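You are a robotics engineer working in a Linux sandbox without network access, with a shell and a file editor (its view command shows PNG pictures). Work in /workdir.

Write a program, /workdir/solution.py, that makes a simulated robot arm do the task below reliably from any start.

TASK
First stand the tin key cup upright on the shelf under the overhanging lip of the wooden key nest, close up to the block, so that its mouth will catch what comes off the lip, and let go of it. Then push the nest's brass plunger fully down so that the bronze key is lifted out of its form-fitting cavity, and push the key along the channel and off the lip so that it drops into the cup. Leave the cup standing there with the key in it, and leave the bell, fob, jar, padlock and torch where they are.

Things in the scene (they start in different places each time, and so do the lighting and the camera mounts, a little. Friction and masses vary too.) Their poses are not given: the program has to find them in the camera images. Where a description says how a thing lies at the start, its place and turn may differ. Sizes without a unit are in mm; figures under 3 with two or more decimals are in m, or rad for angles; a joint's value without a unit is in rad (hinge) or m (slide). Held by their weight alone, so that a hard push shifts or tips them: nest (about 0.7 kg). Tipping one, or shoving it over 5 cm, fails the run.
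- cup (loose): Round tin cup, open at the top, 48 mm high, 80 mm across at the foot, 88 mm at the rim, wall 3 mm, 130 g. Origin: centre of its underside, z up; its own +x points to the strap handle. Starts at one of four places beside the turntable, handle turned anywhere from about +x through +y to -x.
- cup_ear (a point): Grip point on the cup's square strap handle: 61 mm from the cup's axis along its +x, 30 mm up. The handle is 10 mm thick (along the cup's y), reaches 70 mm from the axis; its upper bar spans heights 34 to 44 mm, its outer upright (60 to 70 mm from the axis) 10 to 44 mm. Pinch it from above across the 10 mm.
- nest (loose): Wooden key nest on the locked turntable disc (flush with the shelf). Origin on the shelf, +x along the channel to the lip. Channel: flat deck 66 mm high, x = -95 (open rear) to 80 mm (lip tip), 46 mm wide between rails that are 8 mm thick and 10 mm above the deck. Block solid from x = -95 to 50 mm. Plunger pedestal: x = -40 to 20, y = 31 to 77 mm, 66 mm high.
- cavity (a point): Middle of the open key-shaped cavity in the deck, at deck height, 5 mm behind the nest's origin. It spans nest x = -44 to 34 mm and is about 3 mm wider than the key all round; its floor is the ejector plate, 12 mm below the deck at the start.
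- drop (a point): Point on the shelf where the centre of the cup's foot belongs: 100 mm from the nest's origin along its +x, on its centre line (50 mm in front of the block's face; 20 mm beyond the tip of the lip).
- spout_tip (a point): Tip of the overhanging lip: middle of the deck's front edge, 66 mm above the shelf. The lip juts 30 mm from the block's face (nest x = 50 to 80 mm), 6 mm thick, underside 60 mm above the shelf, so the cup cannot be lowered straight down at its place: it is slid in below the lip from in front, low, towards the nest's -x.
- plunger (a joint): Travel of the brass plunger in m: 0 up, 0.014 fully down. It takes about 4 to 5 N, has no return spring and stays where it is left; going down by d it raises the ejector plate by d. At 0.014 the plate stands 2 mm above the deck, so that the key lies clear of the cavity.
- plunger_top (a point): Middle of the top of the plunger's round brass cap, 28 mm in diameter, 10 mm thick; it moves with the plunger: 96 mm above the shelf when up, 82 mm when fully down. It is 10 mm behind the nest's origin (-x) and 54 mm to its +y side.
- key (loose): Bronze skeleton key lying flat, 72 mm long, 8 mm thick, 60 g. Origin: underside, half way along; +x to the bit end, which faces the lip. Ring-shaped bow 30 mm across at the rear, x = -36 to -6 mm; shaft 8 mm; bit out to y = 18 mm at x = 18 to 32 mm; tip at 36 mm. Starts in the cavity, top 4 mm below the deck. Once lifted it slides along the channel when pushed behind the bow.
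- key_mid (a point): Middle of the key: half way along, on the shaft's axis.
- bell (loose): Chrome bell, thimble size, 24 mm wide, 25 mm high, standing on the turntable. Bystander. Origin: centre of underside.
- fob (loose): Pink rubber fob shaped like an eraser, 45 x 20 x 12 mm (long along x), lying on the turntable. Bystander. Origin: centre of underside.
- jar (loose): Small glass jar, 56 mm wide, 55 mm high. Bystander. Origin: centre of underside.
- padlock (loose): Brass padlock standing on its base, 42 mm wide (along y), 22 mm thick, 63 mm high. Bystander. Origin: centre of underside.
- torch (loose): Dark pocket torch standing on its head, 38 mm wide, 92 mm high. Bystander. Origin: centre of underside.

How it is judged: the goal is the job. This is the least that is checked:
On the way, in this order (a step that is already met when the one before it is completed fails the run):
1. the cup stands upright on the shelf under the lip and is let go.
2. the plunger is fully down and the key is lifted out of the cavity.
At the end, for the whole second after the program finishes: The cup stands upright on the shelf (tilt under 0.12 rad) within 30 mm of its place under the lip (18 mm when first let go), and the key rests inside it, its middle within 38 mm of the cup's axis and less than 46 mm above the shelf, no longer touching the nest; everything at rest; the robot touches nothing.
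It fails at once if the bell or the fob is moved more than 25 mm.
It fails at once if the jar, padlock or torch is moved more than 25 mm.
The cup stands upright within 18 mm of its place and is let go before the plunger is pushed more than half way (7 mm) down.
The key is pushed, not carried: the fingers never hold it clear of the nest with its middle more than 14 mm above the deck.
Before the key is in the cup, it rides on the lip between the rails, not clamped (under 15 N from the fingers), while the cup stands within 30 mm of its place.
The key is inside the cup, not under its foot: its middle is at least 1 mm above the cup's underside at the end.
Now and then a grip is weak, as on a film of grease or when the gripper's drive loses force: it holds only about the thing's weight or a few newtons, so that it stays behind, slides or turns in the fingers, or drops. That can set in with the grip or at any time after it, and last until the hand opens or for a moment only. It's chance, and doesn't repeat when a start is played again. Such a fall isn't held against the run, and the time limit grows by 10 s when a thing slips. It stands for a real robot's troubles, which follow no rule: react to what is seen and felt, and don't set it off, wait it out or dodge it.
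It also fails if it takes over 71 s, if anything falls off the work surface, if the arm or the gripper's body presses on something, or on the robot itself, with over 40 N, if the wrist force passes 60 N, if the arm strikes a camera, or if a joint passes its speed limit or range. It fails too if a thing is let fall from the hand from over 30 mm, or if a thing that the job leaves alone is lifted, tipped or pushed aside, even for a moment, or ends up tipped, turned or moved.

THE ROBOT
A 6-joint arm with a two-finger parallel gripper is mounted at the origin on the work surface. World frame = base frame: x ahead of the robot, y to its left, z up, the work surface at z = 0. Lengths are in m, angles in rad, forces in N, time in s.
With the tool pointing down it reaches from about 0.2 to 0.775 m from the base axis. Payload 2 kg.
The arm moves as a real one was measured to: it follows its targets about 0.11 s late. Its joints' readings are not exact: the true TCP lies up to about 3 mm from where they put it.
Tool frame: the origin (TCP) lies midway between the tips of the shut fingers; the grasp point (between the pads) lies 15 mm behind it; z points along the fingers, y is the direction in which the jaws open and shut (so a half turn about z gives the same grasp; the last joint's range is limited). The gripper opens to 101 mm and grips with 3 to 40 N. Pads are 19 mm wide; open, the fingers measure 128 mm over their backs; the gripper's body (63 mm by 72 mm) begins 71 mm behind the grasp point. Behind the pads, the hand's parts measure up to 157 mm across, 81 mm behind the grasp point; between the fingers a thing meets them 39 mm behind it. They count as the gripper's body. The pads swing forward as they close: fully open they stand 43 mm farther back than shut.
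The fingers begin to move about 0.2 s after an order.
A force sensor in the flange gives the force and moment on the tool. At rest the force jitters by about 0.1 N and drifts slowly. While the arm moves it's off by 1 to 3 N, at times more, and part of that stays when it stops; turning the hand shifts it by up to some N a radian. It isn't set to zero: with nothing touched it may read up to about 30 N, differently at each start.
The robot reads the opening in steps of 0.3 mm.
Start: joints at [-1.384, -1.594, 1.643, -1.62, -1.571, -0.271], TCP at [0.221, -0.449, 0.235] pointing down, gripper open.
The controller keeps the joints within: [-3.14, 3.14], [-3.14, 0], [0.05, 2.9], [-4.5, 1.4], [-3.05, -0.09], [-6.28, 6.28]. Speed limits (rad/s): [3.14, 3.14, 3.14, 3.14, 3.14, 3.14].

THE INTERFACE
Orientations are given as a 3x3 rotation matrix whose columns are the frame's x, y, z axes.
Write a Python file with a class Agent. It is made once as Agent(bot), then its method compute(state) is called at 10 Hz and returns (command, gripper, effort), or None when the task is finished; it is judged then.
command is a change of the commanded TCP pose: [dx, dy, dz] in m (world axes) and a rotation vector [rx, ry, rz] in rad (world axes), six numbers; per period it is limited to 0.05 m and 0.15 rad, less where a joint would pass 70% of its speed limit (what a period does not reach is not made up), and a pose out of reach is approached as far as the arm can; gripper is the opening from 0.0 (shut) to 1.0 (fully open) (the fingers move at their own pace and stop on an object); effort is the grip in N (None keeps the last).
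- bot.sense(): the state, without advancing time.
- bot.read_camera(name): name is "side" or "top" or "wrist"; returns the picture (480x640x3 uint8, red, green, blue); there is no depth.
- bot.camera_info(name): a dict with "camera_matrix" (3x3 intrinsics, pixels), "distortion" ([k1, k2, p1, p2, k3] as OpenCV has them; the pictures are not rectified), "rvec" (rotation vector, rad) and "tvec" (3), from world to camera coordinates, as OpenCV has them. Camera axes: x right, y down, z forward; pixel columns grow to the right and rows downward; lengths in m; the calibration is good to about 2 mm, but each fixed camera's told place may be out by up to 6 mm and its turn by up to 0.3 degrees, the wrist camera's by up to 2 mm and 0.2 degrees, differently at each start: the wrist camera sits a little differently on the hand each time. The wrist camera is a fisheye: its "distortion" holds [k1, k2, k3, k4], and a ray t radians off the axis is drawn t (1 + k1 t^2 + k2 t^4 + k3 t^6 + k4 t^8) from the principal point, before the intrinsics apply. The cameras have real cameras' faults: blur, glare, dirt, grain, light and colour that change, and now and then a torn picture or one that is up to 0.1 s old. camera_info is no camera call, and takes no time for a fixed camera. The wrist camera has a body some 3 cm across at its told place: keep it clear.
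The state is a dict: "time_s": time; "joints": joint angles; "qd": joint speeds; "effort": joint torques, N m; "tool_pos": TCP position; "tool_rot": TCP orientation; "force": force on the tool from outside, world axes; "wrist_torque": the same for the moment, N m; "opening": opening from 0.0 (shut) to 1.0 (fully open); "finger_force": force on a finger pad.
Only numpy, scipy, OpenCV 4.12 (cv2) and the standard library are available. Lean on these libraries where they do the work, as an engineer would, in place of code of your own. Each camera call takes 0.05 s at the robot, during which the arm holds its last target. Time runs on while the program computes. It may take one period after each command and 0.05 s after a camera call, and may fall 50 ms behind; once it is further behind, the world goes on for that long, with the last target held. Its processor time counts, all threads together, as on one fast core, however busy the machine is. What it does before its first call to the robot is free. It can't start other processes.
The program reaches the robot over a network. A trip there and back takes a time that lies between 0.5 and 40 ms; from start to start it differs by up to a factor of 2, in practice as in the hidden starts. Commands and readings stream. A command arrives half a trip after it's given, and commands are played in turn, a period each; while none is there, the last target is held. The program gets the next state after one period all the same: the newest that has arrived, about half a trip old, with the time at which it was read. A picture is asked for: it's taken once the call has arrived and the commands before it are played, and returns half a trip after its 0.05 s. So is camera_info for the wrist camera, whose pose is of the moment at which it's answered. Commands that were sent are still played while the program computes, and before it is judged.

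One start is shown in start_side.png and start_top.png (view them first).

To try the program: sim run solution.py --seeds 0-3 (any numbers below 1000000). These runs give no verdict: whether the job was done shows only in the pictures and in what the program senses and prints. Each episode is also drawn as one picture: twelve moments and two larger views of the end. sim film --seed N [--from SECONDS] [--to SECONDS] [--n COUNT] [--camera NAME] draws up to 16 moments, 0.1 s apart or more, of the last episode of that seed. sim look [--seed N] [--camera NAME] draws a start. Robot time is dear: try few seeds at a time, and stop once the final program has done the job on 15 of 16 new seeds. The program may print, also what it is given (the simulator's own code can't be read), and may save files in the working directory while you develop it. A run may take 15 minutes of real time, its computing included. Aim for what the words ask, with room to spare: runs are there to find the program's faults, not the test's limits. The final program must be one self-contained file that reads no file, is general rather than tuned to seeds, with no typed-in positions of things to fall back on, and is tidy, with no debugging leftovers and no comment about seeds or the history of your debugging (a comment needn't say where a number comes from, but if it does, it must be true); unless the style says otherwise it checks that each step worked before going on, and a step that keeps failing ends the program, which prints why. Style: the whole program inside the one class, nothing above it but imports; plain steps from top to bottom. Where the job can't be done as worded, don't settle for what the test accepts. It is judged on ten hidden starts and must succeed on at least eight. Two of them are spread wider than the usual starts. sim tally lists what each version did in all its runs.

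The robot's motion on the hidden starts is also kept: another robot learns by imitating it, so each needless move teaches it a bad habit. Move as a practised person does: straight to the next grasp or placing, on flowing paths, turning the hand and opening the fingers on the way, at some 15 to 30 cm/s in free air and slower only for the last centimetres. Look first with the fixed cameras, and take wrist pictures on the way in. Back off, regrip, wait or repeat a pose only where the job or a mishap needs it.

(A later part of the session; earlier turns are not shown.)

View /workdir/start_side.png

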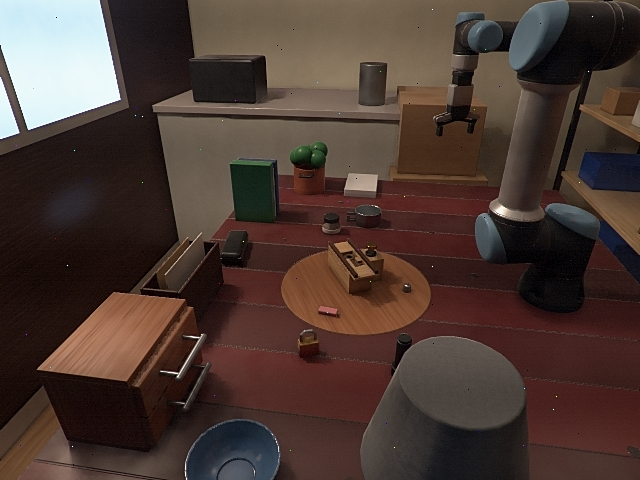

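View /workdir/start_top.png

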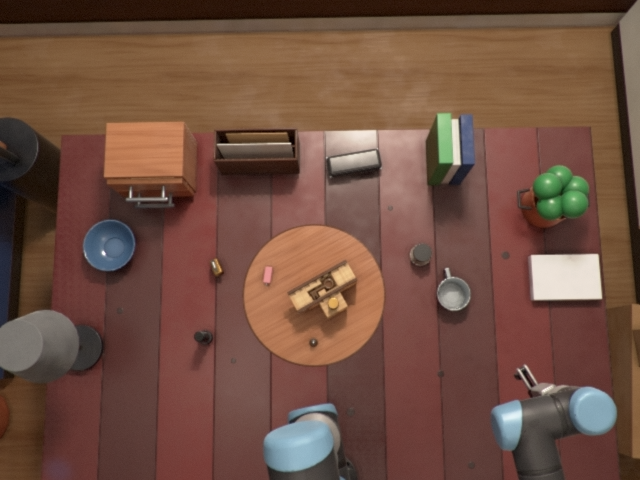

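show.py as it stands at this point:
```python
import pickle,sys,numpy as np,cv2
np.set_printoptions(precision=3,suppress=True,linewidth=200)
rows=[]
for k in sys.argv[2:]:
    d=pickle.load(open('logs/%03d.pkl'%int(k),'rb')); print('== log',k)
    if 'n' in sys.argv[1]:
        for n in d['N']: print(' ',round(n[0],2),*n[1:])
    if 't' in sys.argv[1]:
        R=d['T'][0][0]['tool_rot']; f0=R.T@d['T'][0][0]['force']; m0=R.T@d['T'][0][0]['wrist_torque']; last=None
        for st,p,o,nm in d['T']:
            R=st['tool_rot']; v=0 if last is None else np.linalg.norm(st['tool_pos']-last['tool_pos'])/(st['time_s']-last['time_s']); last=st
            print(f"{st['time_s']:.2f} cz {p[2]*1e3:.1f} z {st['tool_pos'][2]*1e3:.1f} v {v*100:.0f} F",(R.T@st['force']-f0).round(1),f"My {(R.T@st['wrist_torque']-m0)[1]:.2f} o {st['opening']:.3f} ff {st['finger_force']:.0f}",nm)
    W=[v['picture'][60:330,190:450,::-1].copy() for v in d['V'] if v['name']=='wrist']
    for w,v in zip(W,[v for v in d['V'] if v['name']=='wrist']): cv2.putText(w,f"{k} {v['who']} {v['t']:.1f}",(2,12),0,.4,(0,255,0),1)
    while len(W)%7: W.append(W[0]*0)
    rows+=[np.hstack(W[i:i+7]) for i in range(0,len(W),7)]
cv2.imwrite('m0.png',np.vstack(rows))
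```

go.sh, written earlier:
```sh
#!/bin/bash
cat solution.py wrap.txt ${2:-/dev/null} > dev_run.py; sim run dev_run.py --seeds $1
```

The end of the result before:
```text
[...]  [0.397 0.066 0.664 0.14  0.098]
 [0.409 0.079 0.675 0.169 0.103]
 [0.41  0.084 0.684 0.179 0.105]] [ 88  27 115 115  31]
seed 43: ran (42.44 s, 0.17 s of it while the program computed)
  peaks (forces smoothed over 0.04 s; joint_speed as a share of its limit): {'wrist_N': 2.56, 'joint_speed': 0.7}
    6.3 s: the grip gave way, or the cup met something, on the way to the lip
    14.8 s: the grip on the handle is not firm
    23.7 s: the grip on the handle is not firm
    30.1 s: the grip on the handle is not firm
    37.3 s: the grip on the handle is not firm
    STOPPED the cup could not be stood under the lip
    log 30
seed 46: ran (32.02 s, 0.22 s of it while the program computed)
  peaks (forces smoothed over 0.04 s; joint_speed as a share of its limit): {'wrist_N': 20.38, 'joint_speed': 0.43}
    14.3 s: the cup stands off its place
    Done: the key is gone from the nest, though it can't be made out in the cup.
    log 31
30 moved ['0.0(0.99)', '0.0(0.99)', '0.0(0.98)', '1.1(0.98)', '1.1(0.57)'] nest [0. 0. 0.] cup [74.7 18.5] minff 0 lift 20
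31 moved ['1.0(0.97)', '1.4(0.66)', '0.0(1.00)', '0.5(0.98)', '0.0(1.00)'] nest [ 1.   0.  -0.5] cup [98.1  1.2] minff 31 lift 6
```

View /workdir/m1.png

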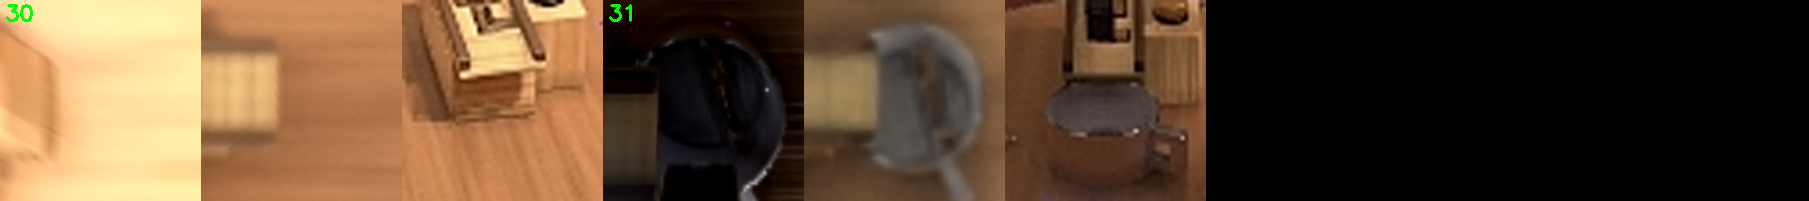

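```bash
cd /workdir; python3 show.py n 30 | grep -v survey; python3 - <<'E'
import pickle,cv2,numpy as np
d=pickle.load(open('/workdir/logs/030.pkl','rb'))
V=[v for v in d['V'] if v['who']=='find_cup_again']
cv2.imwrite('/workdir/m1.png',np.hstack([v['picture'][...,::-1] for v in V[:3]])); print([(v['name'],v['hand'],v['cup']) for v in V])
E
```

View /workdir/m1.png

```text
== log 30
  0.35 find_cup score 0.82 moved [  20.  -322.5] 0.0
  0.35 find_cup score 0.87 moved [0. 0.] 120.0
  0.4 find_cup score 0.86 moved [-1.  0.] 0.0
  2.45 reach_for_handle score 0.87 moved [ 1. -4.] 0.0
  3.55 in hand (np.float64(3.0), array([61.5, -0.9]))
  4.15 in hand (np.float64(3.0), array([61.1,  0.5]))
  7.44 find_cup score 0.39 moved [-45.   92.5] 0.0
  7.44 find_cup score 0.39 moved [-2.  0.] 246.0
  7.44 find_cup score 0.38 moved [-2.  2.] 2.0
  7.53 find_cup score 0.39 moved [-45.   92.5] 0.0
  7.53 find_cup score 0.39 moved [-2.  0.] 246.0
  7.53 find_cup score 0.38 moved [-2.  2.] 2.0
  7.62 find_cup score 0.87 moved [-75.   82.5] 0.0
  7.62 find_cup score 0.72 moved [2. 2.] 318.0
  7.62 find_cup score 0.66 moved [-2. -1.] 2.0
  10.82 reach_for_handle score 0.03 moved [22. 21.] -2.0
  10.92 reach_for_handle score 0.04 moved [20. 22.] -4.0
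  14.51 in hand None
  16.0 find_cup score 0.55 moved [-112.5   97.5] 0.0
  16.0 find_cup score 0.43 moved [-2.  0.] 300.0
  16.0 find_cup score 0.39 moved [0. 1.] -2.0
  16.09 find_cup score 0.49 moved [-115.    97.5] 0.0
  16.09 find_cup score 0.38 moved [-2.  0.] 300.0
  16.09 find_cup score 0.34 moved [0. 0.] 0.0
  16.18 find_cup score 0.83 moved [40. 20.] 0.0
  16.18 find_cup score 0.71 moved [2. 0.] 174.0
  16.18 find_cup score 0.65 moved [-1.  1.] 2.0
  19.68 reach_for_handle score 0.24 moved [-2. 18.] -6.0
  19.77 reach_for_handle score 0.23 moved [-22.  20.] 10.0
  23.36 in hand None
  24.85 find_cup score 0.37 moved [130. -30.] 0.0
  24.85 find_cup score 0.34 moved [0. 0.] 48.0
  24.85 find_cup score 0.26 moved [1. 1.] 0.0
  24.94 find_cup score 0.41 moved [130. -30.] 0.0
  24.94 find_cup score 0.38 moved [0. 0.] 258.0
  24.94 find_cup score 0.28 moved [-2. -1.] 4.0
  25.03 find_cup score 0.87 moved [-97.5  90. ] 0.0
  25.03 find_cup score 0.73 moved [2. 0.] 186.0
  25.03 find_cup score 0.67 moved [-1.  1.] 2.0
  26.12 reach_for_handle score 0.23 moved [-22.   2.] -4.0
  26.22 reach_for_handle score 0.23 moved [-17.   2.] -4.0
  29.81 in hand None
  31.31 find_cup score 0.36 moved [-42.5   2.5] 0.0
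  31.31 find_cup score 0.31 moved [0. 0.] 222.0
  31.31 find_cup score 0.31 moved [0. 1.] 0.0
  31.4 find_cup score 0.37 moved [-42.5   2.5] 0.0
  31.4 find_cup score 0.31 moved [0. 0.] 36.0
  31.4 find_cup score 0.30 moved [0. 0.] 0.0
  31.48 find_cup score 0.84 moved [-135.  105.] 0.0
  31.48 find_cup score 0.67 moved [0. 2.] 210.0
  31.48 find_cup score 0.66 moved [0. 0.] 0.0
  32.77 reach_for_handle score 0.19 moved [21. 22.] 2.0
  32.87 reach_for_handle score 0.20 moved [18. 22.] 2.0
  36.47 in hand None
[('wrist', array([ 0.31353126,  0.07893793,  0.11184634, -0.49150801]), array([0.36813015, 0.04968548, 2.0943951 ])), ('wrist', array([ 0.31348786,  0.07894406,  0.11197274, -0.491514  ]), array([0.36813015, 0.04968548, 2.0943951 ])), ('top', array([ 0.31347183,  0.0789452 ,  0.11199408, -0.49152   ]), array([0.36813015, 0.04968548, 2.0943951 ])), ('wrist', array([0.3406886 , 0.09332633, 0.11185293, 2.44346729]), array([0.29313015, 0.13318548, 5.58505361])), ('wrist', array([0.34064492, 0.09332969, 0.11197725, 2.44346131]), array([0.29313015, 0.13318548, 5.58505361])), ('top', array([0.34062662, 0.09333193, 0.11199584, 2.44346131]), array([0.29313015, 0.13318548, 5.58505361])), ('wrist', array([ 0.27234264,  0.15851716,  0.11184663, -0.06981   ]), array([0.33413015, 0.15418548, 3.07177948])), ('wrist', array([ 0.27230175,  0.15851184,  0.11197437, -0.069816  ]), array([0.33413015, 0.15418548, 3.07177948])), ('top', array([ 0.27228438,  0.15851031,  0.11199397, -0.069816  ]), array([0.33413015, 0.15418548, 3.07177948])), ('wrist', array([0.17628517, 0.236585  , 0.11183812, 0.13963799]), array([0.23763015, 0.24518548, 3.28121899])), ('wrist', array([0.17624774, 0.23656475, 0.11196286, 0.139626  ]), array([0.23763015, 0.24518548, 3.28121899])), ('top', array([0.176234  , 0.23655796, 0.11198874, 0.139626  ]), array([0.23763015, 0.24518548, 3.28121899]))]
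```

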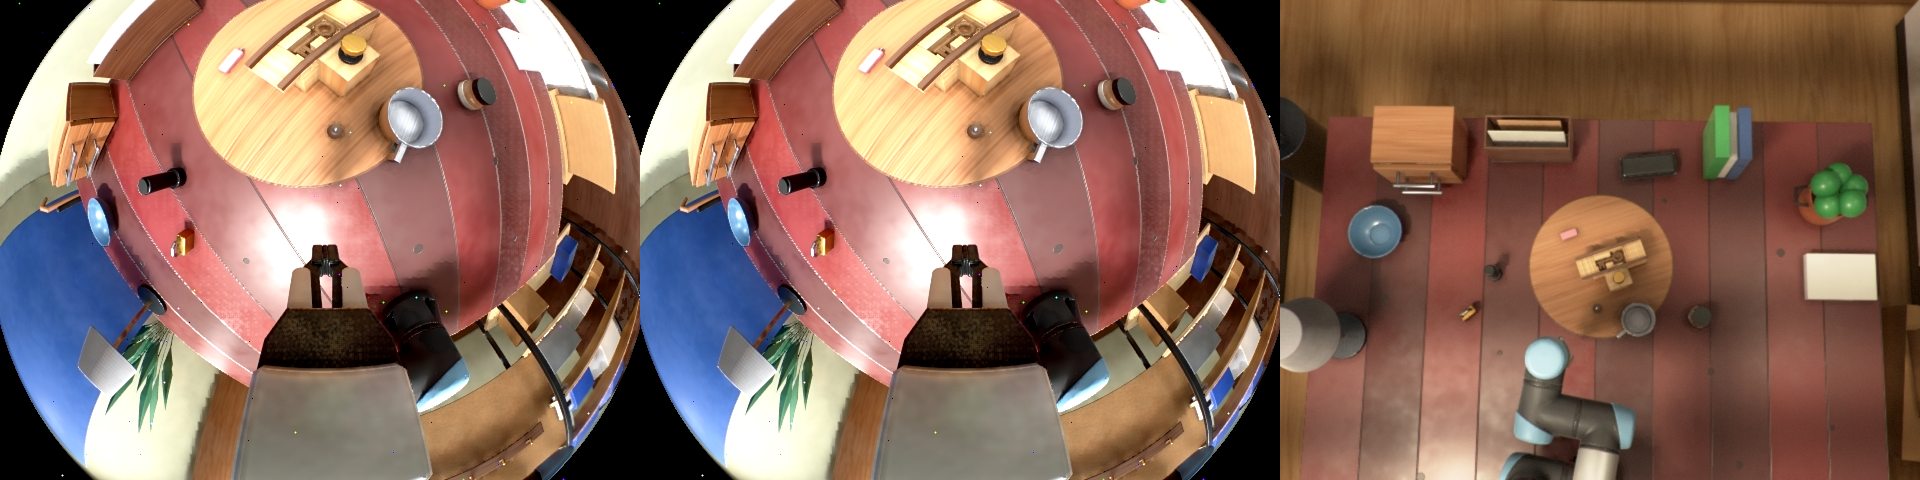

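```bash
cd /workdir && cat -n solution.py
```

```bash
cd /workdir && cat go.sh wrap.txt; ls; cat ver.py; sim tally | tail -30
```

```text
     1	import cv2
     2	import numpy as np
     3	from scipy.interpolate import BSpline
     4	from scipy.ndimage import gaussian_filter1d
     5	from scipy.optimize import least_squares
     6	from scipy.sparse import coo_matrix
     7	from scipy.sparse.csgraph import dijkstra
     8	
     9	
    10	class Agent:
    11	    """Stands the cup under the nest's lip, presses the plunger, pushes the key into the cup.
    12	
    13	    The hand always points down, so its pose is (x, y, z, yaw), yaw being the heading of the
    14	    tool's x axis, the side that the wrist camera is on. A thing's pose is (x, y, yaw).
    15	    Units are m, rad, N and s; only the drawings of things are in mm.
    16	    """
    17	
    18	    PERIOD = 0.1
    19	    FAST, SLOW, ACCEL = 0.27, 0.06, 0.6
    20	    TURN = 0.2                  # a radian of yaw takes as long as this much travel
    21	    CLEAR_Z = 0.112             # above everything that stands on or beside the turntable
    22	    EAR, GRIP_Z = 0.062, 0.015  # the TCP's distance from the cup's axis, and its height
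    23	    CUP_R, RIM_Z = 0.044, 0.048
    24	    AJAR, EFFORT = 0.24, 35.0   # the opening that fits around the handle; the grip
    25	    CARRY_LIFT, SLIDE_LIFT = 0.02, 0.006
    26	    DROP, PLUNGER = np.array([0.102, 0.002]), np.array([-0.01, 0.054])  # in the nest's frame
    27	    SHELF_MIDDLE, SHELF_SPAN = (0.5, 0.0, 0.0), (0.29, 0.56)  # the area that is searched
    28	    DECK_Z, CAP_UP, CAP_DOWN = 0.066, 0.096, 0.082
    29	    TIN, WOOD = (-0.7, 1.0, 1.0), (0.0, 0.7, 0.3)  # colour mixes in which they look bright
    30	
    31	    def __init__(self, bot):
    32	        self.bot = bot
    33	        self.state = self.pose = None       # the newest reading; the pose last commanded
    34	        self.speed, self.opening = 0.0, 1.0
    35	        self.nest = self.cup = self.key = None
    36	        disc, box = self.disc, self.box
    37	        # Drawings: convex patches (outline, heights, brightness), painted in this order.
    38	        self.rim_drawing = [(disc(44), [48], 1)]
    39	        self.cup_drawing = [(box(40, 70, -5, 5), [44], 1)] + self.rim_drawing
    40	        self.nest_drawing = [
    41	            (box(-40, 20, 31, 77), [66], 0.3), (box(-95, 80, -23, 23), [66], 0.5),
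    42	            (box(-44, -8, -18, 18), [66], -0.5), (box(-8, 34, -7, 7), [66], -0.5),
    43	            (box(10, 30, 0, 21), [66], -0.5),
    44	            (box(-95, 80, 23, 31), [66, 76], -0.5), (box(-95, 80, -31, -23), [66, 76], -0.5)]
    45	        self.steps = self.job()
    46	
    47	    def compute(self, state):
    48	        self.state = state
    49	        try:
    50	            return next(self.steps, None)
    51	        except RuntimeError as why:
    52	            print("Stopped:", why)
    53	            return None
    54	
    55	    # ------------------------------------------------------------------ the job
    56	
    57	    def job(self):
    58	        self.pose = self.hand_pose(self.state)
    59	        self.survey()
    60	        yield from self.insist(self.place_cup, 5, "the cup could not be stood under the lip")
    61	        yield from self.insist(self.press_plunger, 3, "the plunger did not go fully down")
    62	        yield from self.insist(self.push_key, 3, "the key did not drop into the cup")
    63	
    64	    def insist(self, step, tries, failure):
    65	        """Runs a step, which returns what went wrong or else None, until it works."""
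    66	        for attempt in range(tries):
    67	            trouble = yield from step(again=attempt > 0)
    68	            if trouble is None:
    69	                return
    70	            print(f"{self.state['time_s']:.1f} s: {trouble}")
    71	        raise RuntimeError(failure)
    72	
    73	    def survey(self):
    74	        """Finds the nest, the cup and the bystanders with the top camera."""
    75	        self.wrist_lens, rotation, shift = self.calibration("wrist")
    76	        state = self.bot.sense()
    77	        self.mount = rotation @ state["tool_rot"], rotation @ state["tool_pos"] + shift
    78	        for _ in range(3):
    79	            view = self.look("top", frames=3)
    80	            rough, _ = self.locate(view, self.nest_drawing, self.WOOD, self.SHELF_MIDDLE,
    81	                                   self.SHELF_SPAN, 0.005, np.arange(0, 360, 10))
    82	            self.nest, nest_score = self.locate(view, self.nest_drawing, self.WOOD, rough,
    83	                                                0.01, 0.00125, np.arange(-8, 9))
    84	            self.cup, cup_score = self.find_cup(view, self.SHELF_MIDDLE, self.SHELF_SPAN)
    85	            if min(nest_score, cup_score) > 0.35:
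    86	                break
    87	        else:
    88	            raise RuntimeError("the top camera does not show both the nest and the cup")
    89	        self.map_bystanders(view)
    90	        # The hand works the plunger and the key with its camera across the channel.
    91	        self.across = self.nearest(self.nest[2] - np.pi / 2, self.pose[3])
    92	
    93	    def place_cup(self, again):
    94	        """Takes the cup by its handle, stands it under the lip and goes on to the plunger."""
    95	        trouble = None
    96	        if not (again and self.handle_between_fingers()):
    97	            if again:
    98	                yield from self.find_cup_again()
    99	            trouble = yield from self.reach_for_handle(again)
   100	        if trouble is None:
   101	            trouble = (yield from self.pinch_handle()) or (yield from self.carry_cup())
   102	            if trouble:  # the jolt of a sudden stop must not be taken for the shelf
   103	                yield from self.wait(0.3, until=lambda: np.abs(self.state["qd"]).max() < 0.03)
   104	            yield from self.set_cup_down()
   105	        return trouble or (yield from self.leave_cup())
   106	
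   107	    def handle_between_fingers(self):
   108	        """Whether the cup, just let go, stands so that it can be pinched again at once."""
   109	        if self.opening == 0 or self.pose[2] > self.GRIP_Z + self.CARRY_LIFT + 0.002:
   110	            return False
   111	        rim = self.rim_in_hand(self.look("wrist"))
   112	        if rim is None or np.any(abs(rim[1] - (self.EAR, 0)) > (0.008, 0.004)):
   113	            return False
   114	        self.cup[:2] = self.to_world(self.pose[[0, 1, 3]], rim[1])
   115	        return True
   116	
   117	    def find_cup_again(self):
   118	        yield from self.move([self.at_height(self.CLEAR_Z)], self.FAST)
   119	        yield from self.wait(0.2)
   120	        for name in ("wrist", "wrist", "top"):
   121	            cup, score = self.find_cup(self.look(name), (*self.cup[:2], 0), 0.14)
   122	            if score > 0.4:
   123	                self.cup = cup
   124	                return
   125	        raise RuntimeError("the cup is not to be seen standing near the hand")
   126	
   127	    def reach_for_handle(self, again):
   128	        """Comes down around the handle, aiming with a wrist picture on the way."""
   129	        self.opening = self.AJAR
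   130	        yaw = self.nearest(self.cup[2] + np.pi, (self.pose[3] + self.across - np.pi / 2) / 2)
   131	        ear = self.to_world(self.cup, (self.EAR, 0))
   132	        above = [*ear, min(self.pose[2], self.CLEAR_Z + 0.025), yaw]
   133	        yield from self.move([above, [*ear, 0.078, yaw]], self.FAST, end=self.SLOW)
   134	        for _ in range(2):
   135	            cup, score = self.locate(self.look("wrist"), self.cup_drawing, self.TIN, self.cup,
   136	                                     0.022, 0.001, np.arange(-10, 11, 2))
   137	            if score > 0.4:
   138	                if not again:  # the top camera's error is much the same for all that it saw
   139	                    self.nest[:2] += cup[:2] - self.cup[:2]
   140	                self.cup = cup
   141	                break
   142	        yaw = self.nearest(self.cup[2] + np.pi, yaw)
   143	        ear = self.to_world(self.cup, (self.EAR, 0))
   144	        limit = 0.1 if score > 0.4 else 0.02  # without a good picture it goes by touch
   145	        if (yield from self.move([[*ear, 0.058, yaw], [*ear, self.GRIP_Z, yaw]], limit,
   146	                                 stop=self.bump(8))):
   147	            return None
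   148	        return "the fingers met something on the way down to the handle"
   149	
   150	    def pinch_handle(self):
   151	        """Shuts the fingers, and meanwhile plans the route and notes how the cup sits."""
   152	        ear = self.cup[:2] - self.EAR * self.heading(self.pose[3])
   153	        yield from self.move([[*ear, self.GRIP_Z, self.pose[3]]], self.SLOW)
   154	        self.opening = 0.0
   155	        yield from self.wait(0.2)
   156	        self.route = self.plan_route()
   157	        rim = self.rim_in_hand(self.look("wrist"))
   158	        self.rest_sag = rim[0] if rim else np.inf
   159	        self.held = np.array([self.EAR, 0])
   160	        yield from self.wait(0.6, until=self.on_handle)
   161	        yield from self.wait(0.2, until=self.firm)
   162	        return None if self.on_handle() and self.firm() else "the grip on the handle is not firm"
   163	
   164	    def carry_cup(self):
   165	        """Carries the cup along the route, watching the grip, and slides it under the lip."""
   166	        bumped = self.bump(12)
   167	
   168	        def mishap():
   169	            room_below = self.gaps(self.to_local(self.nest, [self.cup_at_hand()])).min() > 0
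   170	            return bumped() or not self.on_handle() or (room_below and not self.firm())
   171	
   172	        lifted = self.at_height(self.GRIP_Z + min(self.CARRY_LIFT, self.route[0, 2]))
   173	        if (not (yield from self.move([lifted], 0.12, stop=mishap))
   174	                or self.has_slipped(self.look("wrist"))):
   175	            return "the cup did not come up with the hand"
   176	
   177	        split = np.argmax(self.to_go(self.route[:, :2]) < 0.035)
   178	        path = self.hand_path(self.route[:split + 1])
   179	        limit = np.interp(self.to_go(path[:, :3]), (0.005, 0.07), (self.SLOW, self.FAST))
   180	        if not (yield from self.follow(path, limit, 0.04, mishap)):
   181	            return "the grip gave way, or the cup met something, on the way to the lip"
   182	
   183	        view = self.look("wrist")
   184	        if self.has_slipped(view):
   185	            return "the cup has slipped in the fingers"
   186	        self.refine_nest(view)
   187	        if not (yield from self.follow(self.hand_path(self.route[split:]), self.SLOW, stop=mishap)):
   188	            return "the grip gave way, or the cup met something, under the lip"
   189	        return None
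   190	
   191	    def set_cup_down(self):
   192	        """Lowers the cup where the hand is and lets go of it, unless it is lost already."""
   193	        self.cup[:2] = self.cup_at_hand()
   194	        touched = self.bump(6)
   195	
   196	        def stop():
   197	            return touched() or not self.on_handle()
   198	
   199	        if not stop():
   200	            path = np.linspace(self.pose, self.at_height(self.GRIP_Z), 30)
   201	            limit = np.interp(path[:, 2] - self.GRIP_Z, (0.006, 0.04), (0.02, 0.1))
   202	            yield from self.follow(path, limit, stop=stop)
   203	        if self.state["opening"] > 0.05:
   204	            self.opening = self.AJAR
   205	            yield from self.wait(1.0, until=lambda: self.state["opening"] > 0.125)
   206	
   207	    def leave_cup(self):
   208	        """Rises, crosses to the plunger, and looks from there whether the cup stands right."""
   209	        def shut_when_clear():  # called every period, and never stops the move
   210	            if self.state["tool_pos"][2] > self.RIM_Z + 0.005:
   211	                self.opening = 0.0
   212	
   213	        top, cap = self.CLEAR_Z + 0.012, self.to_world(self.nest, self.PLUNGER)
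   214	        yield from self.move([self.at_height(top), [*cap, top, self.across],
   215	                              [*cap, self.CAP_UP + 0.012, self.across]],
   216	                             self.FAST, stop=shut_when_clear)
   217	        yield from self.wait(0.1)
   218	        for _ in range(2):
   219	            view = self.look("wrist")
   220	            self.refine_nest(view)
   221	            cup, score = self.locate(view, self.rim_drawing, self.TIN, self.cup, 0.03, 0.001)
   222	            if score > 0.38:
   223	                self.cup = cup
   224	                break
   225	        else:
   226	            print("The rim can't be made out; going by where the cup was let go.")
   227	        if np.linalg.norm(self.to_local(self.nest, self.cup[:2]) - (0.1, 0)) > 0.015:
   228	            return "the cup stands off its place"
   229	        return None
   230	
   231	    def press_plunger(self, again):
   232	        """Presses the cap until it meets its stop, which also tells the nest's true height."""
   233	        cap = self.to_world(self.nest, self.PLUNGER)
   234	        if again:
   235	            yield from self.move([[*cap, self.CLEAR_Z, self.across]], 0.15)
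   236	            yield from self.wait(0.2)
   237	            self.refine_nest(self.look("wrist"))
   238	            cap = self.to_world(self.nest, self.PLUNGER)
   239	        stopped = self.bump(10, memory=100)
   240	        free = ((yield from self.move([[*cap, self.CAP_UP + 0.005, self.across],
   241	                                       [*cap, self.CAP_DOWN + 0.004, self.across]],
   242	                                      0.045, end=0.01, stop=stopped))
   243	                and (yield from self.move([self.at_height(self.CAP_DOWN - 0.007)], 0.01,
   244	                                          stop=stopped)))
   245	        self.z_error = self.state["tool_pos"][2] - self.CAP_DOWN
   246	        if free or not -0.006 < self.z_error < 0.004:
   247	            yield from self.move([self.at_height(self.CLEAR_Z)], 0.15)
   248	            return "the plunger's stop was not felt where it should be"
   249	        return None
   250	
   251	    def push_key(self, again):
   252	        """Dips the shut fingers into the channel behind the bow and sweeps the key off the lip.
   253	
   254	        The finger's friction holds the bow down, so that a level push would carry the bit out
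   255	        to the cup's far rim. The finger therefore rises once the key's weight is past the edge,
   256	        and lets the key dive. A key that has stayed on the lip gets a level push to the end.
   257	        """
   258	        def along(x, z):
   259	            return [*self.to_world(self.nest, (x, 0)), z + self.z_error, self.across]
   260	
   261	        if again and self.key == "still in the cavity":
   262	            trouble = yield from self.press_plunger(again)
   263	            if trouble:
   264	                return trouble
< truncated lines 265-474 >
...lie too near to the arm's base, or too far out."""
   475	        reach = np.linalg.norm(points - self.base, axis=1)
   476	        return (0.3 - reach).clip(0) + (reach - self.outermost).clip(0)
   477	
   478	    def ears(self, route):
   479	        return route[:, :2] - self.EAR * self.heading(route[:, -1])
   480	
   481	    def cup_at_hand(self):
   482	        return self.pose[:2] + self.EAR * self.heading(self.pose[3])
   483	
   484	    def hand_path(self, route):
   485	        """The hand's path, from where it is, that takes the cup along the route."""
   486	        yaw = route[:, 3] + self.nest[2]
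   487	        xy = (self.to_world(self.nest, route[:, :2]) - self.held[0] * self.heading(yaw)
   488	              - self.held[1] * self.heading(yaw + np.pi / 2))
   489	        path = np.c_[xy, self.GRIP_Z + route[:, 2], yaw]
   490	        s = self.arc(xy)
   491	        fade = (1 - s / min(s[-1] + 1e-9, 0.025)).clip(0)
   492	        return np.vstack([self.pose, path + np.outer(fade, (self.pose - path[0]) * (1, 1, 0, 1))])
   493	
   494	    # ------------------------------------------------------------------ vision
   495	
   496	    def calibration(self, name):
   497	        """A camera's lens, and the rotation and shift from the world to its frame."""
   498	        info = self.bot.camera_info(name)
   499	        matrix, distortion, rvec, tvec = (np.array(info[key], float) for key in (
   500	            "camera_matrix", "distortion", "rvec", "tvec"))
   501	        return (matrix, distortion), cv2.Rodrigues(rvec)[0], tvec
   502	
   503	    def look(self, name, frames=1):
   504	        """A picture, the median of so many frames, with its camera's model and pose."""
   505	        before = self.hand_pose(self.bot.sense())
   506	        pictures = [self.bot.read_camera(name) for _ in range(frames)]
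   507	        self.state = self.bot.sense()
   508	        hand = self.hand_pose(self.state)
   509	        hand = (hand + (*before[:3], self.nearest(before[3], hand[3]))) / 2
   510	        if name == "wrist":
   511	            x, y = self.heading(hand[3])
   512	            rotation = self.mount[0] @ np.array([[x, y, 0], [y, -x, 0], [0, 0, -1]])
   513	            model, lens, shift = cv2.fisheye, self.wrist_lens, self.mount[1] - rotation @ hand[:3]
   514	        else:
   515	            model, (lens, rotation, shift) = cv2, self.calibration(name)
   516	        picture = np.sort(pictures, axis=0)[frames // 2] if frames > 1 else pictures[0]
   517	        return {"picture": picture, "model": model, "lens": lens, "rotation": rotation,
   518	                "eye": -rotation.T @ shift, "hand": hand}
   519	
   520	    def flatten(self, view, centre, half, z, pixel, yaw=0.0):
   521	        """The picture redrawn as a map of the level z, 2 * half + 1 pixels wide and high."""
   522	        corner = self.to_world((*centre[:2], yaw), -pixel * np.array(half))
   523	        plane = np.column_stack([(*pixel * self.heading(yaw), 0),
   524	                                 (*pixel * self.heading(yaw + np.pi / 2), 0),
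   525	                                 np.r_[corner, z] - view["eye"]])
   526	        maps = view["model"].initUndistortRectifyMap(
   527	            *view["lens"], np.eye(3), np.linalg.inv(view["rotation"] @ plane),
   528	            (2 * int(half[0]) + 1, 2 * int(half[1]) + 1), cv2.CV_32FC1)
   529	        return cv2.remap(view["picture"], *maps, cv2.INTER_LINEAR,
   530	                         borderMode=cv2.BORDER_REPLICATE).astype(np.float32)
   531	
   532	    def match(self, view, drawing, mix, guess, span, pixel, turns=(0,), lift=0.0):
   533	        """How well the drawing's edges fit, for each turn (degrees) and shift from the guess."""
   534	        z = drawing[-1][1][0] / 1000 + lift
   535	        size = int(max(np.hypot(*outline.T).max() for outline, _, _ in drawing) / 1000 / pixel) + 8
   536	        half = np.round(np.ones(2) * span / pixel).astype(int) + size
   537	        grey = self.flatten(view, guess, half, z, pixel) @ np.float32(mix)
   538	        gx, gy = self.slopes(cv2.GaussianBlur(grey, (0, 0), 1.0))
   539	        strength = np.hypot(gx, gy)
   540	        strength += 2 * np.median(strength[::3, ::3]) + 1
   541	        # Matching edge directions equals matching the drawing with their negative divergence.
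   542	        field = -self.slopes(gx / strength)[0] - self.slopes(gy / strength)[1]
   543	        eye, scores = view["eye"], []
   544	        for turn in turns:
   545	            pose = (*guess[:2], guess[2] + np.radians(turn))
   546	            canvas = np.full((2 * size + 1,) * 2, 128, np.uint8)
   547	            for outline, heights, brightness in drawing:
   548	                rays = self.to_world(pose, outline / 1000) - eye[:2]
   549	                seen = np.vstack([rays * (z - eye[2]) / (height / 1000 + lift - eye[2])
   550	                                  for height in heights])
   551	                corners = np.int32(16 * ((seen + eye[:2] - guess[:2]) / pixel + size) + 0.5)
   552	                cv2.fillConvexPoly(canvas, cv2.convexHull(corners), 128 + 120 * brightness,
   553	                                   cv2.LINE_AA, 4)
   554	            template = canvas.astype(np.float32) - 128
   555	            scores.append(cv2.matchTemplate(field, template, cv2.TM_CCORR)
   556	                          / cv2.magnitude(*self.slopes(template)).sum())
   557	        return np.array(scores)
   558	
   559	    def locate(self, view, drawing, mix, guess, span, pixel, turns=(0,), lift=0.0):
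   560	        """The best pose near the guess, and its score, which is 1 for a perfect fit."""
   561	        scores = self.match(view, drawing, mix, guess, span, pixel, turns, lift)
   562	        turn, row, column = np.unravel_index(scores.argmax(), scores.shape)
   563	        step = (column - scores.shape[2] // 2) * pixel, (row - scores.shape[1] // 2) * pixel
   564	        return np.add(guess, (*step, np.radians(turns[turn]))), scores.max()
   565	
   566	    def find_cup(self, view, centre, span):
   567	        rough, _ = self.locate(view, self.rim_drawing, self.TIN, centre, span, 0.0025)
   568	        rough, _ = self.locate(view, self.cup_drawing, self.TIN, rough, 0.002, 0.002,
   569	                               np.arange(0, 360, 6))
   570	        return self.locate(view, self.cup_drawing, self.TIN, rough, 0.004, 0.001,
   571	                           np.arange(-6, 7, 2))
   572	
   573	    def refine_nest(self, view):
   574	        nest, score = self.locate(view, self.nest_drawing, self.WOOD, self.nest, 0.015, 0.00125,
   575	                                  np.arange(-2, 3))
   576	        if score > 0.3:
   577	            self.nest = nest
   578	
   579	    def rim_in_hand(self, view):
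   580	        """How far the rim hangs below its place, and its middle in the hand's frame, if seen."""
   581	        hand = view["hand"][[0, 1, 3]]
   582	        guess = (*self.to_world(hand, (self.EAR, 0)), 0)
   583	        lift = view["hand"][2] - self.GRIP_Z
   584	        sags = np.arange(-0.006, 0.025, 0.003)
   585	        poses, scores = zip(*(self.locate(view, self.rim_drawing, self.TIN, guess, 0.02, 0.001,
   586	                                          lift=lift - sag) for sag in sags))
   587	        if max(scores) < 0.4:
   588	            return None
   589	        weights = (np.array(scores) - 0.75 * max(scores)).clip(0)
   590	        return np.average(sags, weights=weights), self.to_local(hand, poses[np.argmax(scores)][:2])
   591	
   592	    def has_slipped(self, view):
   593	        rim = self.rim_in_hand(view)
   594	        if rim is None:
   595	            return False
   596	        sag, self.held = rim
   597	        return sag - self.rest_sag > 0.005 or np.linalg.norm(self.held - (self.EAR, 0)) > 0.008
   598	
   599	    def find_key(self, view):
   600	        """Where the key is, as seen from above the cup."""
   601	        def patch(x, y, half, z):
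   602	            centre = self.to_world(self.nest, (x, y))
   603	            return cv2.medianBlur(self.flatten(view, centre, half, z, 0.001, self.nest[2]), 5)
   604	
   605	        def bronze(x, y, half, z):
   606	            """How much warmer than the tin around them the warmest parts of a patch are."""
   607	            warmth = patch(x, y, (half + 35, half + 35), z) @ np.float32((1, 0, -1))
   608	            relief = cv2.morphologyEx(warmth, cv2.MORPH_TOPHAT, np.ones((35, 35), np.uint8))
   609	            return np.percentile(relief[35:-35, 35:-35], 85)
   610	
   611	        cup = self.to_local(self.nest, self.cup[:2])
   612	        if bronze(0.094, 0.004, 10, self.DECK_Z - 0.003) > 30:
   613	            return "caught on the lip"
   614	        if bronze(cup[0] + 0.005, cup[1], 24, 0.007) > 22:
   615	            return "in the cup"
   616	        deck = patch(-0.068, 0.002, (16, 12), self.DECK_Z)[..., 1]
   617	        rail = patch(0.005, -0.027, (65, 2), self.DECK_Z + 0.01)[..., 1]
   618	        plate = patch(-0.026, 0, (12, 11), self.DECK_Z + 0.002)[..., 1]
   619	        if np.ptp(np.percentile(plate, (10, 90))) > 0.27 * (np.median(deck) - np.median(rail)):
   620	            return "still in the cavity"
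   621	        return "gone from the nest, though it can't be made out in the cup"
   622	
   623	    def map_bystanders(self, view):
   624	        """Notes the bystanders as rows of (x, y, radius, height) in the nest's frame."""
   625	        pixel, centre, half = 0.0025, (0.56, 0, 0), np.array([116, 204])
   626	        places = (np.mgrid[-half[1]:half[1] + 1, -half[0]:half[0] + 1][::-1].transpose(1, 2, 0)
   627	                  * pixel + centre[:2])
   628	
   629	        def outline(shape, height, mix, turns=(0,)):
   630	            return self.match(view, [(shape, [height], 1)], mix, centre, half * pixel, pixel,
   631	                              turns).max(0).clip(0)
   632	
   633	        def spot(height, mix, inside, outside, evenness):
   634	            """How much darker than its ground a round thing is on all of its sides."""
   635	            flat = np.log(self.flatten(view, centre, half, height / 1000, pixel) + 10)
   636	            grey = cv2.GaussianBlur(flat @ np.float32(mix), (0, 0), 1.2)
   637	            steps = [np.roll(grey, np.int32(np.round(way * outside)), (0, 1))
   638	                     - np.roll(grey, np.int32(np.round(way * inside)), (0, 1))
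   639	                     for way in self.heading(np.arange(12) * np.pi / 6) / 1000 / pixel]
   640	            return (np.mean(steps, 0) - evenness * np.std(steps, 0)).clip(0)
   641	
   642	        def farther(point, distance):
   643	            return np.linalg.norm(places - point, axis=2) > distance
   644	
   645	        # No bystander can stand in the nest, the cup, the cup's place or out of reach.
   646	        x, y = np.moveaxis(self.to_local(self.nest, places), 2, 0)
   647	        free = ~((abs(x + 0.008) < 0.108) & (abs(y) < 0.051)
   648	                 | (abs(x + 0.01) < 0.06) & (abs(y - 0.046) < 0.046))
   649	        free &= farther(self.cup[:2], 0.064) & farther(self.to_world(self.cup, (0.06, 0)), 0.026)
   650	        free &= farther(self.to_world(self.nest, self.DROP), 0.06)
   651	        free &= farther((0, 0), 0.3) & ~farther((0, 0), 0.8)
   652	        on_disc = ~farther(self.to_world(self.nest, (0.025, 0)), 0.16)
   653	        inner = ~farther((0, 0), 0.74) & (abs(places[..., 1]) < 0.44)
   654	
   655	        turns = np.arange(0, 180, 22.5)
   656	        fob = outline(self.box(-22, 22, -10, 10), 12, (0, -0.7, 1), turns) ** 2
   657	        bell = spot(10, (1, -0.3, -0.2), 5, 17, 1.0)
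   658	        padlock = outline(self.box(-21, 21, -11, 11), 35, (-0.2, 1, -0.8), turns) ** 2
   659	        torch = spot(45, (1, -0.3, 0), 7, 27, 0.8) * spot(45, (1, -0.8, 0), 7, 27, 0) ** 0.5
   660	        jar = spot(53, (1, -1, 0), 18, 32, 0.6) * outline(self.disc(25), 53, (-1, 0.8, 0))
   661	        kinds = [(fob * on_disc, 0.025, 0.012), (bell * on_disc, 0.013, 0.025),
   662	                 (padlock, 0.024, 0.063), (torch, 0.022, 0.092), (jar, 0.029, 0.055)]
   663	
   664	        # Each thing's likeliest place clear of the clutter at the shelf's edges comes first.
   665	        # Any close rival to it, there or farther out, is kept away from as well.
   666	        rows, peaks = [], []
   667	        for area in (inner | on_disc, inner | on_disc, ~inner):
   668	            for kind, (evidence, radius, height) in enumerate(kinds):
   669	                evidence = evidence * (free & area)
   670	                at = np.unravel_index(evidence.argmax(), free.shape)
   671	                peaks.append(evidence[at])
   672	                if evidence[at] > 0.72 * peaks[kind]:
   673	                    rows.append([*self.to_local(self.nest, places[at]), radius, height])
   674	                    free &= farther(places[at], radius + 0.025)
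   675	        self.bystanders = np.array(rows)
   676	        self.map_in_doubt = min(peaks[:len(kinds)]) < 0.035
   677	
   678	    # ------------------------------------------------------------------ geometry
   679	
   680	    @staticmethod
   681	    def heading(angle):
   682	        return np.stack([np.cos(angle), np.sin(angle)], axis=-1)
   683	
   684	    @staticmethod
   685	    def nearest(angle, reference):
   686	        """The angle, give or take whole turns, that lies nearest to the reference."""
   687	        return reference + (angle - reference + np.pi) % (2 * np.pi) - np.pi
   688	
   689	    @staticmethod
   690	    def to_world(frame, points):
   691	        c, s = np.cos(frame[2]), np.sin(frame[2])
   692	        return np.dot(points, [[c, s], [-s, c]]) + frame[:2]
   693	
   694	    @staticmethod
   695	    def to_local(frame, points):
   696	        c, s = np.cos(frame[2]), np.sin(frame[2])
   697	        return np.dot(np.subtract(points, frame[:2]), [[c, -s], [s, c]])
   698	
   699	    @staticmethod
   700	    def arc(path):
   701	        return np.r_[0, np.cumsum(np.linalg.norm(np.diff(path, axis=0), axis=1))]
   702	
   703	    def to_go(self, path):
   704	        return self.arc(path[::-1])[::-1]
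   705	
   706	    @staticmethod
   707	    def box_distance(points, low, high):
   708	        out = np.maximum(low - points, points - high)
   709	        return np.hypot(*out.clip(0).T) + out.max(1).clip(max=0)
   710	
   711	    @staticmethod
   712	    def sample(at, s, path):
   713	        return np.column_stack([np.interp(at, s, column) for column in path.T])
   714	
   715	    @staticmethod
   716	    def slopes(grey):
   717	        return cv2.Sobel(grey, -1, 1, 0, scale=1 / 8), cv2.Sobel(grey, -1, 0, 1, scale=1 / 8)
   718	
   719	    @staticmethod
   720	    def box(x0, x1, y0, y1):
   721	        return np.array([[x0, y0], [x1, y0], [x1, y1], [x0, y1]], float)
   722	
   723	    def disc(self, radius):
   724	        return radius * self.heading(np.arange(48) * np.pi / 24)
```

```text
#!/bin/bash
cat solution.py wrap.txt ${2:-/dev/null} > dev_run.py; sim run dev_run.py --seeds $1

Base = Agent
import pickle as _p, os as _os, sys as _sys
class Agent(Base):
    def __init__(s, bot):
        super().__init__(bot); s.T=[]; s.V=[]; s.N=[]
    def job(s):
        try: yield from super().job()
        except RuntimeError as e: print('STOPPED',e)
        print('job ended at %.1f'%s.state['time_s'])
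        s.look('wrist'); s.look('side')
        yield from s.move([s.at_height(.2),[.3,-.38,.25,s.pose[3]]],.45); yield from s.wait(.3); s.look('top',3)
    def note(s,*a):
        s.N.append((s.bot.sense()['time_s'],)+a)
    def compute(s, st):
        r=super().compute(st)
        g=s.steps; names=[]
        while g is not None and getattr(g,'gi_frame',None): names.append(g.gi_code.co_name); g=g.gi_yieldfrom
        s.T.append((st,s.pose.copy(),s.opening,'/'.join(names[3:-1])))
        if r is None:
            k=len(_os.listdir('/workdir/logs')); print('log',k)
            _p.dump(dict(T=s.T,V=s.V,N=s.N,by=s.bystanders,route=getattr(s,'route',None)),open('/workdir/logs/%03d.pkl'%k,'wb'))
        return r
    def look(s,name,frames=1):
        t=s.bot.sense(); v=super().look(name,frames)
        s.V.append(dict({k:x for k,x in v.items() if k!='model'},name=name,t=t['time_s'],after=s.bot.sense(),who=_sys._getframe(1).f_code.co_name,nest=np.array(getattr(s,'nest',0)),cup=np.array(getattr(s,'cup',0))))
        return v
    def locate(s,view,drawing,mix,guess,*a,**k):
        p,sc=super().locate(view,drawing,mix,guess,*a,**k); who=_sys._getframe(1).f_code.co_name
        if who not in ('rim_in_hand','<genexpr>') and 'hand' in view:
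            d=p-guess; s.note(who,'score %.2f'%sc,'moved',(d[:2]*1e3).round(1),round(np.degrees(d[2]),1))
            if who=='leave_cup': s.note('cup in nest',(s.to_local(s.nest,p[:2])*1e3).round(1))
        return p,sc
    def rim_in_hand(s,v):
        r=super().rim_in_hand(v); s.note('in hand',r and (round(r[0]*1e3,1),(r[1]*1e3).round(1))); return r
crops.py
data
dev1.py
dev2.py
dev3.py
dev4.py
dev5.py
dev6.py
dev7.py
dev8.py
dev_run.py
df.py
go.sh
kt.py
lamp.py
logs
looks
m0.png
m1.png
m2.png
nc.pkl
o.txt
o2.txt
off.py
pics
probe.py
probe2.py
show.py
solution.py
start_side.png
start_top.png
things.pkl
ver.py
w.png
wrap.txt
x1.txt
x2.txt
z2.py
zoom.py
import pickle,sys,numpy as np,cv2
from solution import Agent
np.set_printoptions(precision=1,suppress=True,linewidth=200)
a=Agent(None); T=[]
for k in sys.argv[1:]:
    d=pickle.load(open('logs/%03d.pkl'%int(k),'rb'))
    for v in d['V']: v['model']=cv2.fisheye if v['name']=='wrist' else cv2
    v0,v1=d['V'][0],d['V'][-1]
    r,_=a.locate(v0,a.nest_drawing,a.WOOD,d['V'][-1]['nest'],.02,.001,np.arange(-4,4.1,.5))
    def shift(p,z,h):
        A=a.flatten(v0,p,(h,h),z,.0005); B=a.flatten(v1,p,(h+30,h+30),z,.0005)
        m=cv2.matchTemplate(B,A,cv2.TM_CCOEFF_NORMED); _,s,_,q=cv2.minMaxLoc(m); return '%.1f(%.2f)'%(np.hypot(q[0]-30,q[1]-30)/2,s)
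    n1,_=a.locate(v1,a.nest_drawing,a.WOOD,r,.01,.001,np.arange(-3,3.1,.5))
    c,sc=a.locate(v1,a.rim_drawing,a.TIN,(*a.to_world(n1,(.1,0)),0),.03,.001)
    ff=min([st['finger_force'] for st,p,o,nm in d['T'] if 'carry_cup' in nm] or [0])
    print(k,'moved',[shift(a.to_world(r,b[:2]),b[3]*.7,int(b[2]*2000)+6) for b in d['by'][:5]],'nest',(n1-r)*(1e3,1e3,57),'cup',a.to_local(n1,c[:2])*1e3,'minff %.0f'%ff,'lift %.0f'%(d['route'][:,2].max()*1e3))
    v=[v for v in d['V'] if v['name']=='wrist'][-1]; n=v['nest']
    f=a.flatten(v,a.to_world(n,(.1,.005)),(100,100),.007,.0006,n[2])[...,::-1].astype(np.uint8).copy(); cv2.putText(f,k,(5,20),0,.7,(0,255,0),2)
    t=a.flatten(v1,a.to_world(n1,(.095,0)),(100,100),.03,.0006,n1[2])[...,::-1].astype(np.uint8)
    v=d['V'][-2]; p=v['rotation']@(np.r_[a.to_world(n,(.095,0)),.045]-v['eye']); q=v['lens'][0]@p/p[2]; x,y=int(q[0]),int(q[1])
    T.append(np.hstack([f,t,cv2.resize(v['picture'][y-28:y+28,x-28:x+28,::-1],(201,201),interpolation=cv2.INTER_CUBIC)]))
while len(T)%3: T.append(T[0]*0)
cv2.imwrite('m1.png',np.vstack([np.hstack(T[i:i+3]) for i in range(0,len(T),3)]))
versions 1-4: 8 runs
version 5, dev_run.py: 6 runs, on seeds 2-7; peak wrist force 31 N, highest fall 15 mm, largest shift of a thing to be left alone 0 mm
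version 6, dev_run.py: 8 runs, on seeds 11,15,17,27,30,68,71,101; peak wrist force 26 N, highest fall 24 mm, largest shift of a thing to be left alone 0 mm
version 7, dev_run.py: 3 runs, on seeds 1,7,13; peak wrist force 23 N, highest fall 10 mm, largest shift of a thing to be left alone 0 mm
version 8, dev_run.py: 4 runs, on seeds 19-20,22,68; peak wrist force 24 N, highest fall 13 mm, largest shift of a thing to be left alone 0 mm
version 9, dev_run.py: 1 runs, on seeds 13; peak wrist force 23 N, highest fall 8 mm, largest shift of a thing to be left alone 0 mm
version 10, dev_run.py: 1 runs, on seeds 68; peak wrist force 22 N, highest fall 20 mm, largest shift of a thing to be left alone 0 mm
version 11, dev_run.py: 1 runs, on seeds 23; peak wrist force 25 N, highest fall 12 mm, largest shift of a thing to be left alone 0 mm
version 12, dev_run.py: 1 runs, on seeds 29; peak wrist force 20 N, highest fall 12 mm, largest shift of a thing to be left alone 0 mm
version 13, dev_run.py: 1 runs, on seeds 31; peak wrist force 21 N, highest fall 12 mm, largest shift of a thing to be left alone 0 mm
version 14, dev_run.py: 1 runs, on seeds 42; peak wrist force 21 N, highest fall 13 mm, largest shift of a thing to be left alone 0 mm
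version 15, dev_run.py: 1 runs, on seeds 43; peak wrist force 3 N, highest fall 7 mm, largest shift of a thing to be left alone 0 mm
version 16, dev_run.py: 1 runs, on seeds 46; peak wrist force 20 N, highest fall 20 mm, largest shift of a thing to be left alone 0 mm
The program as it stands hasn't run.
```

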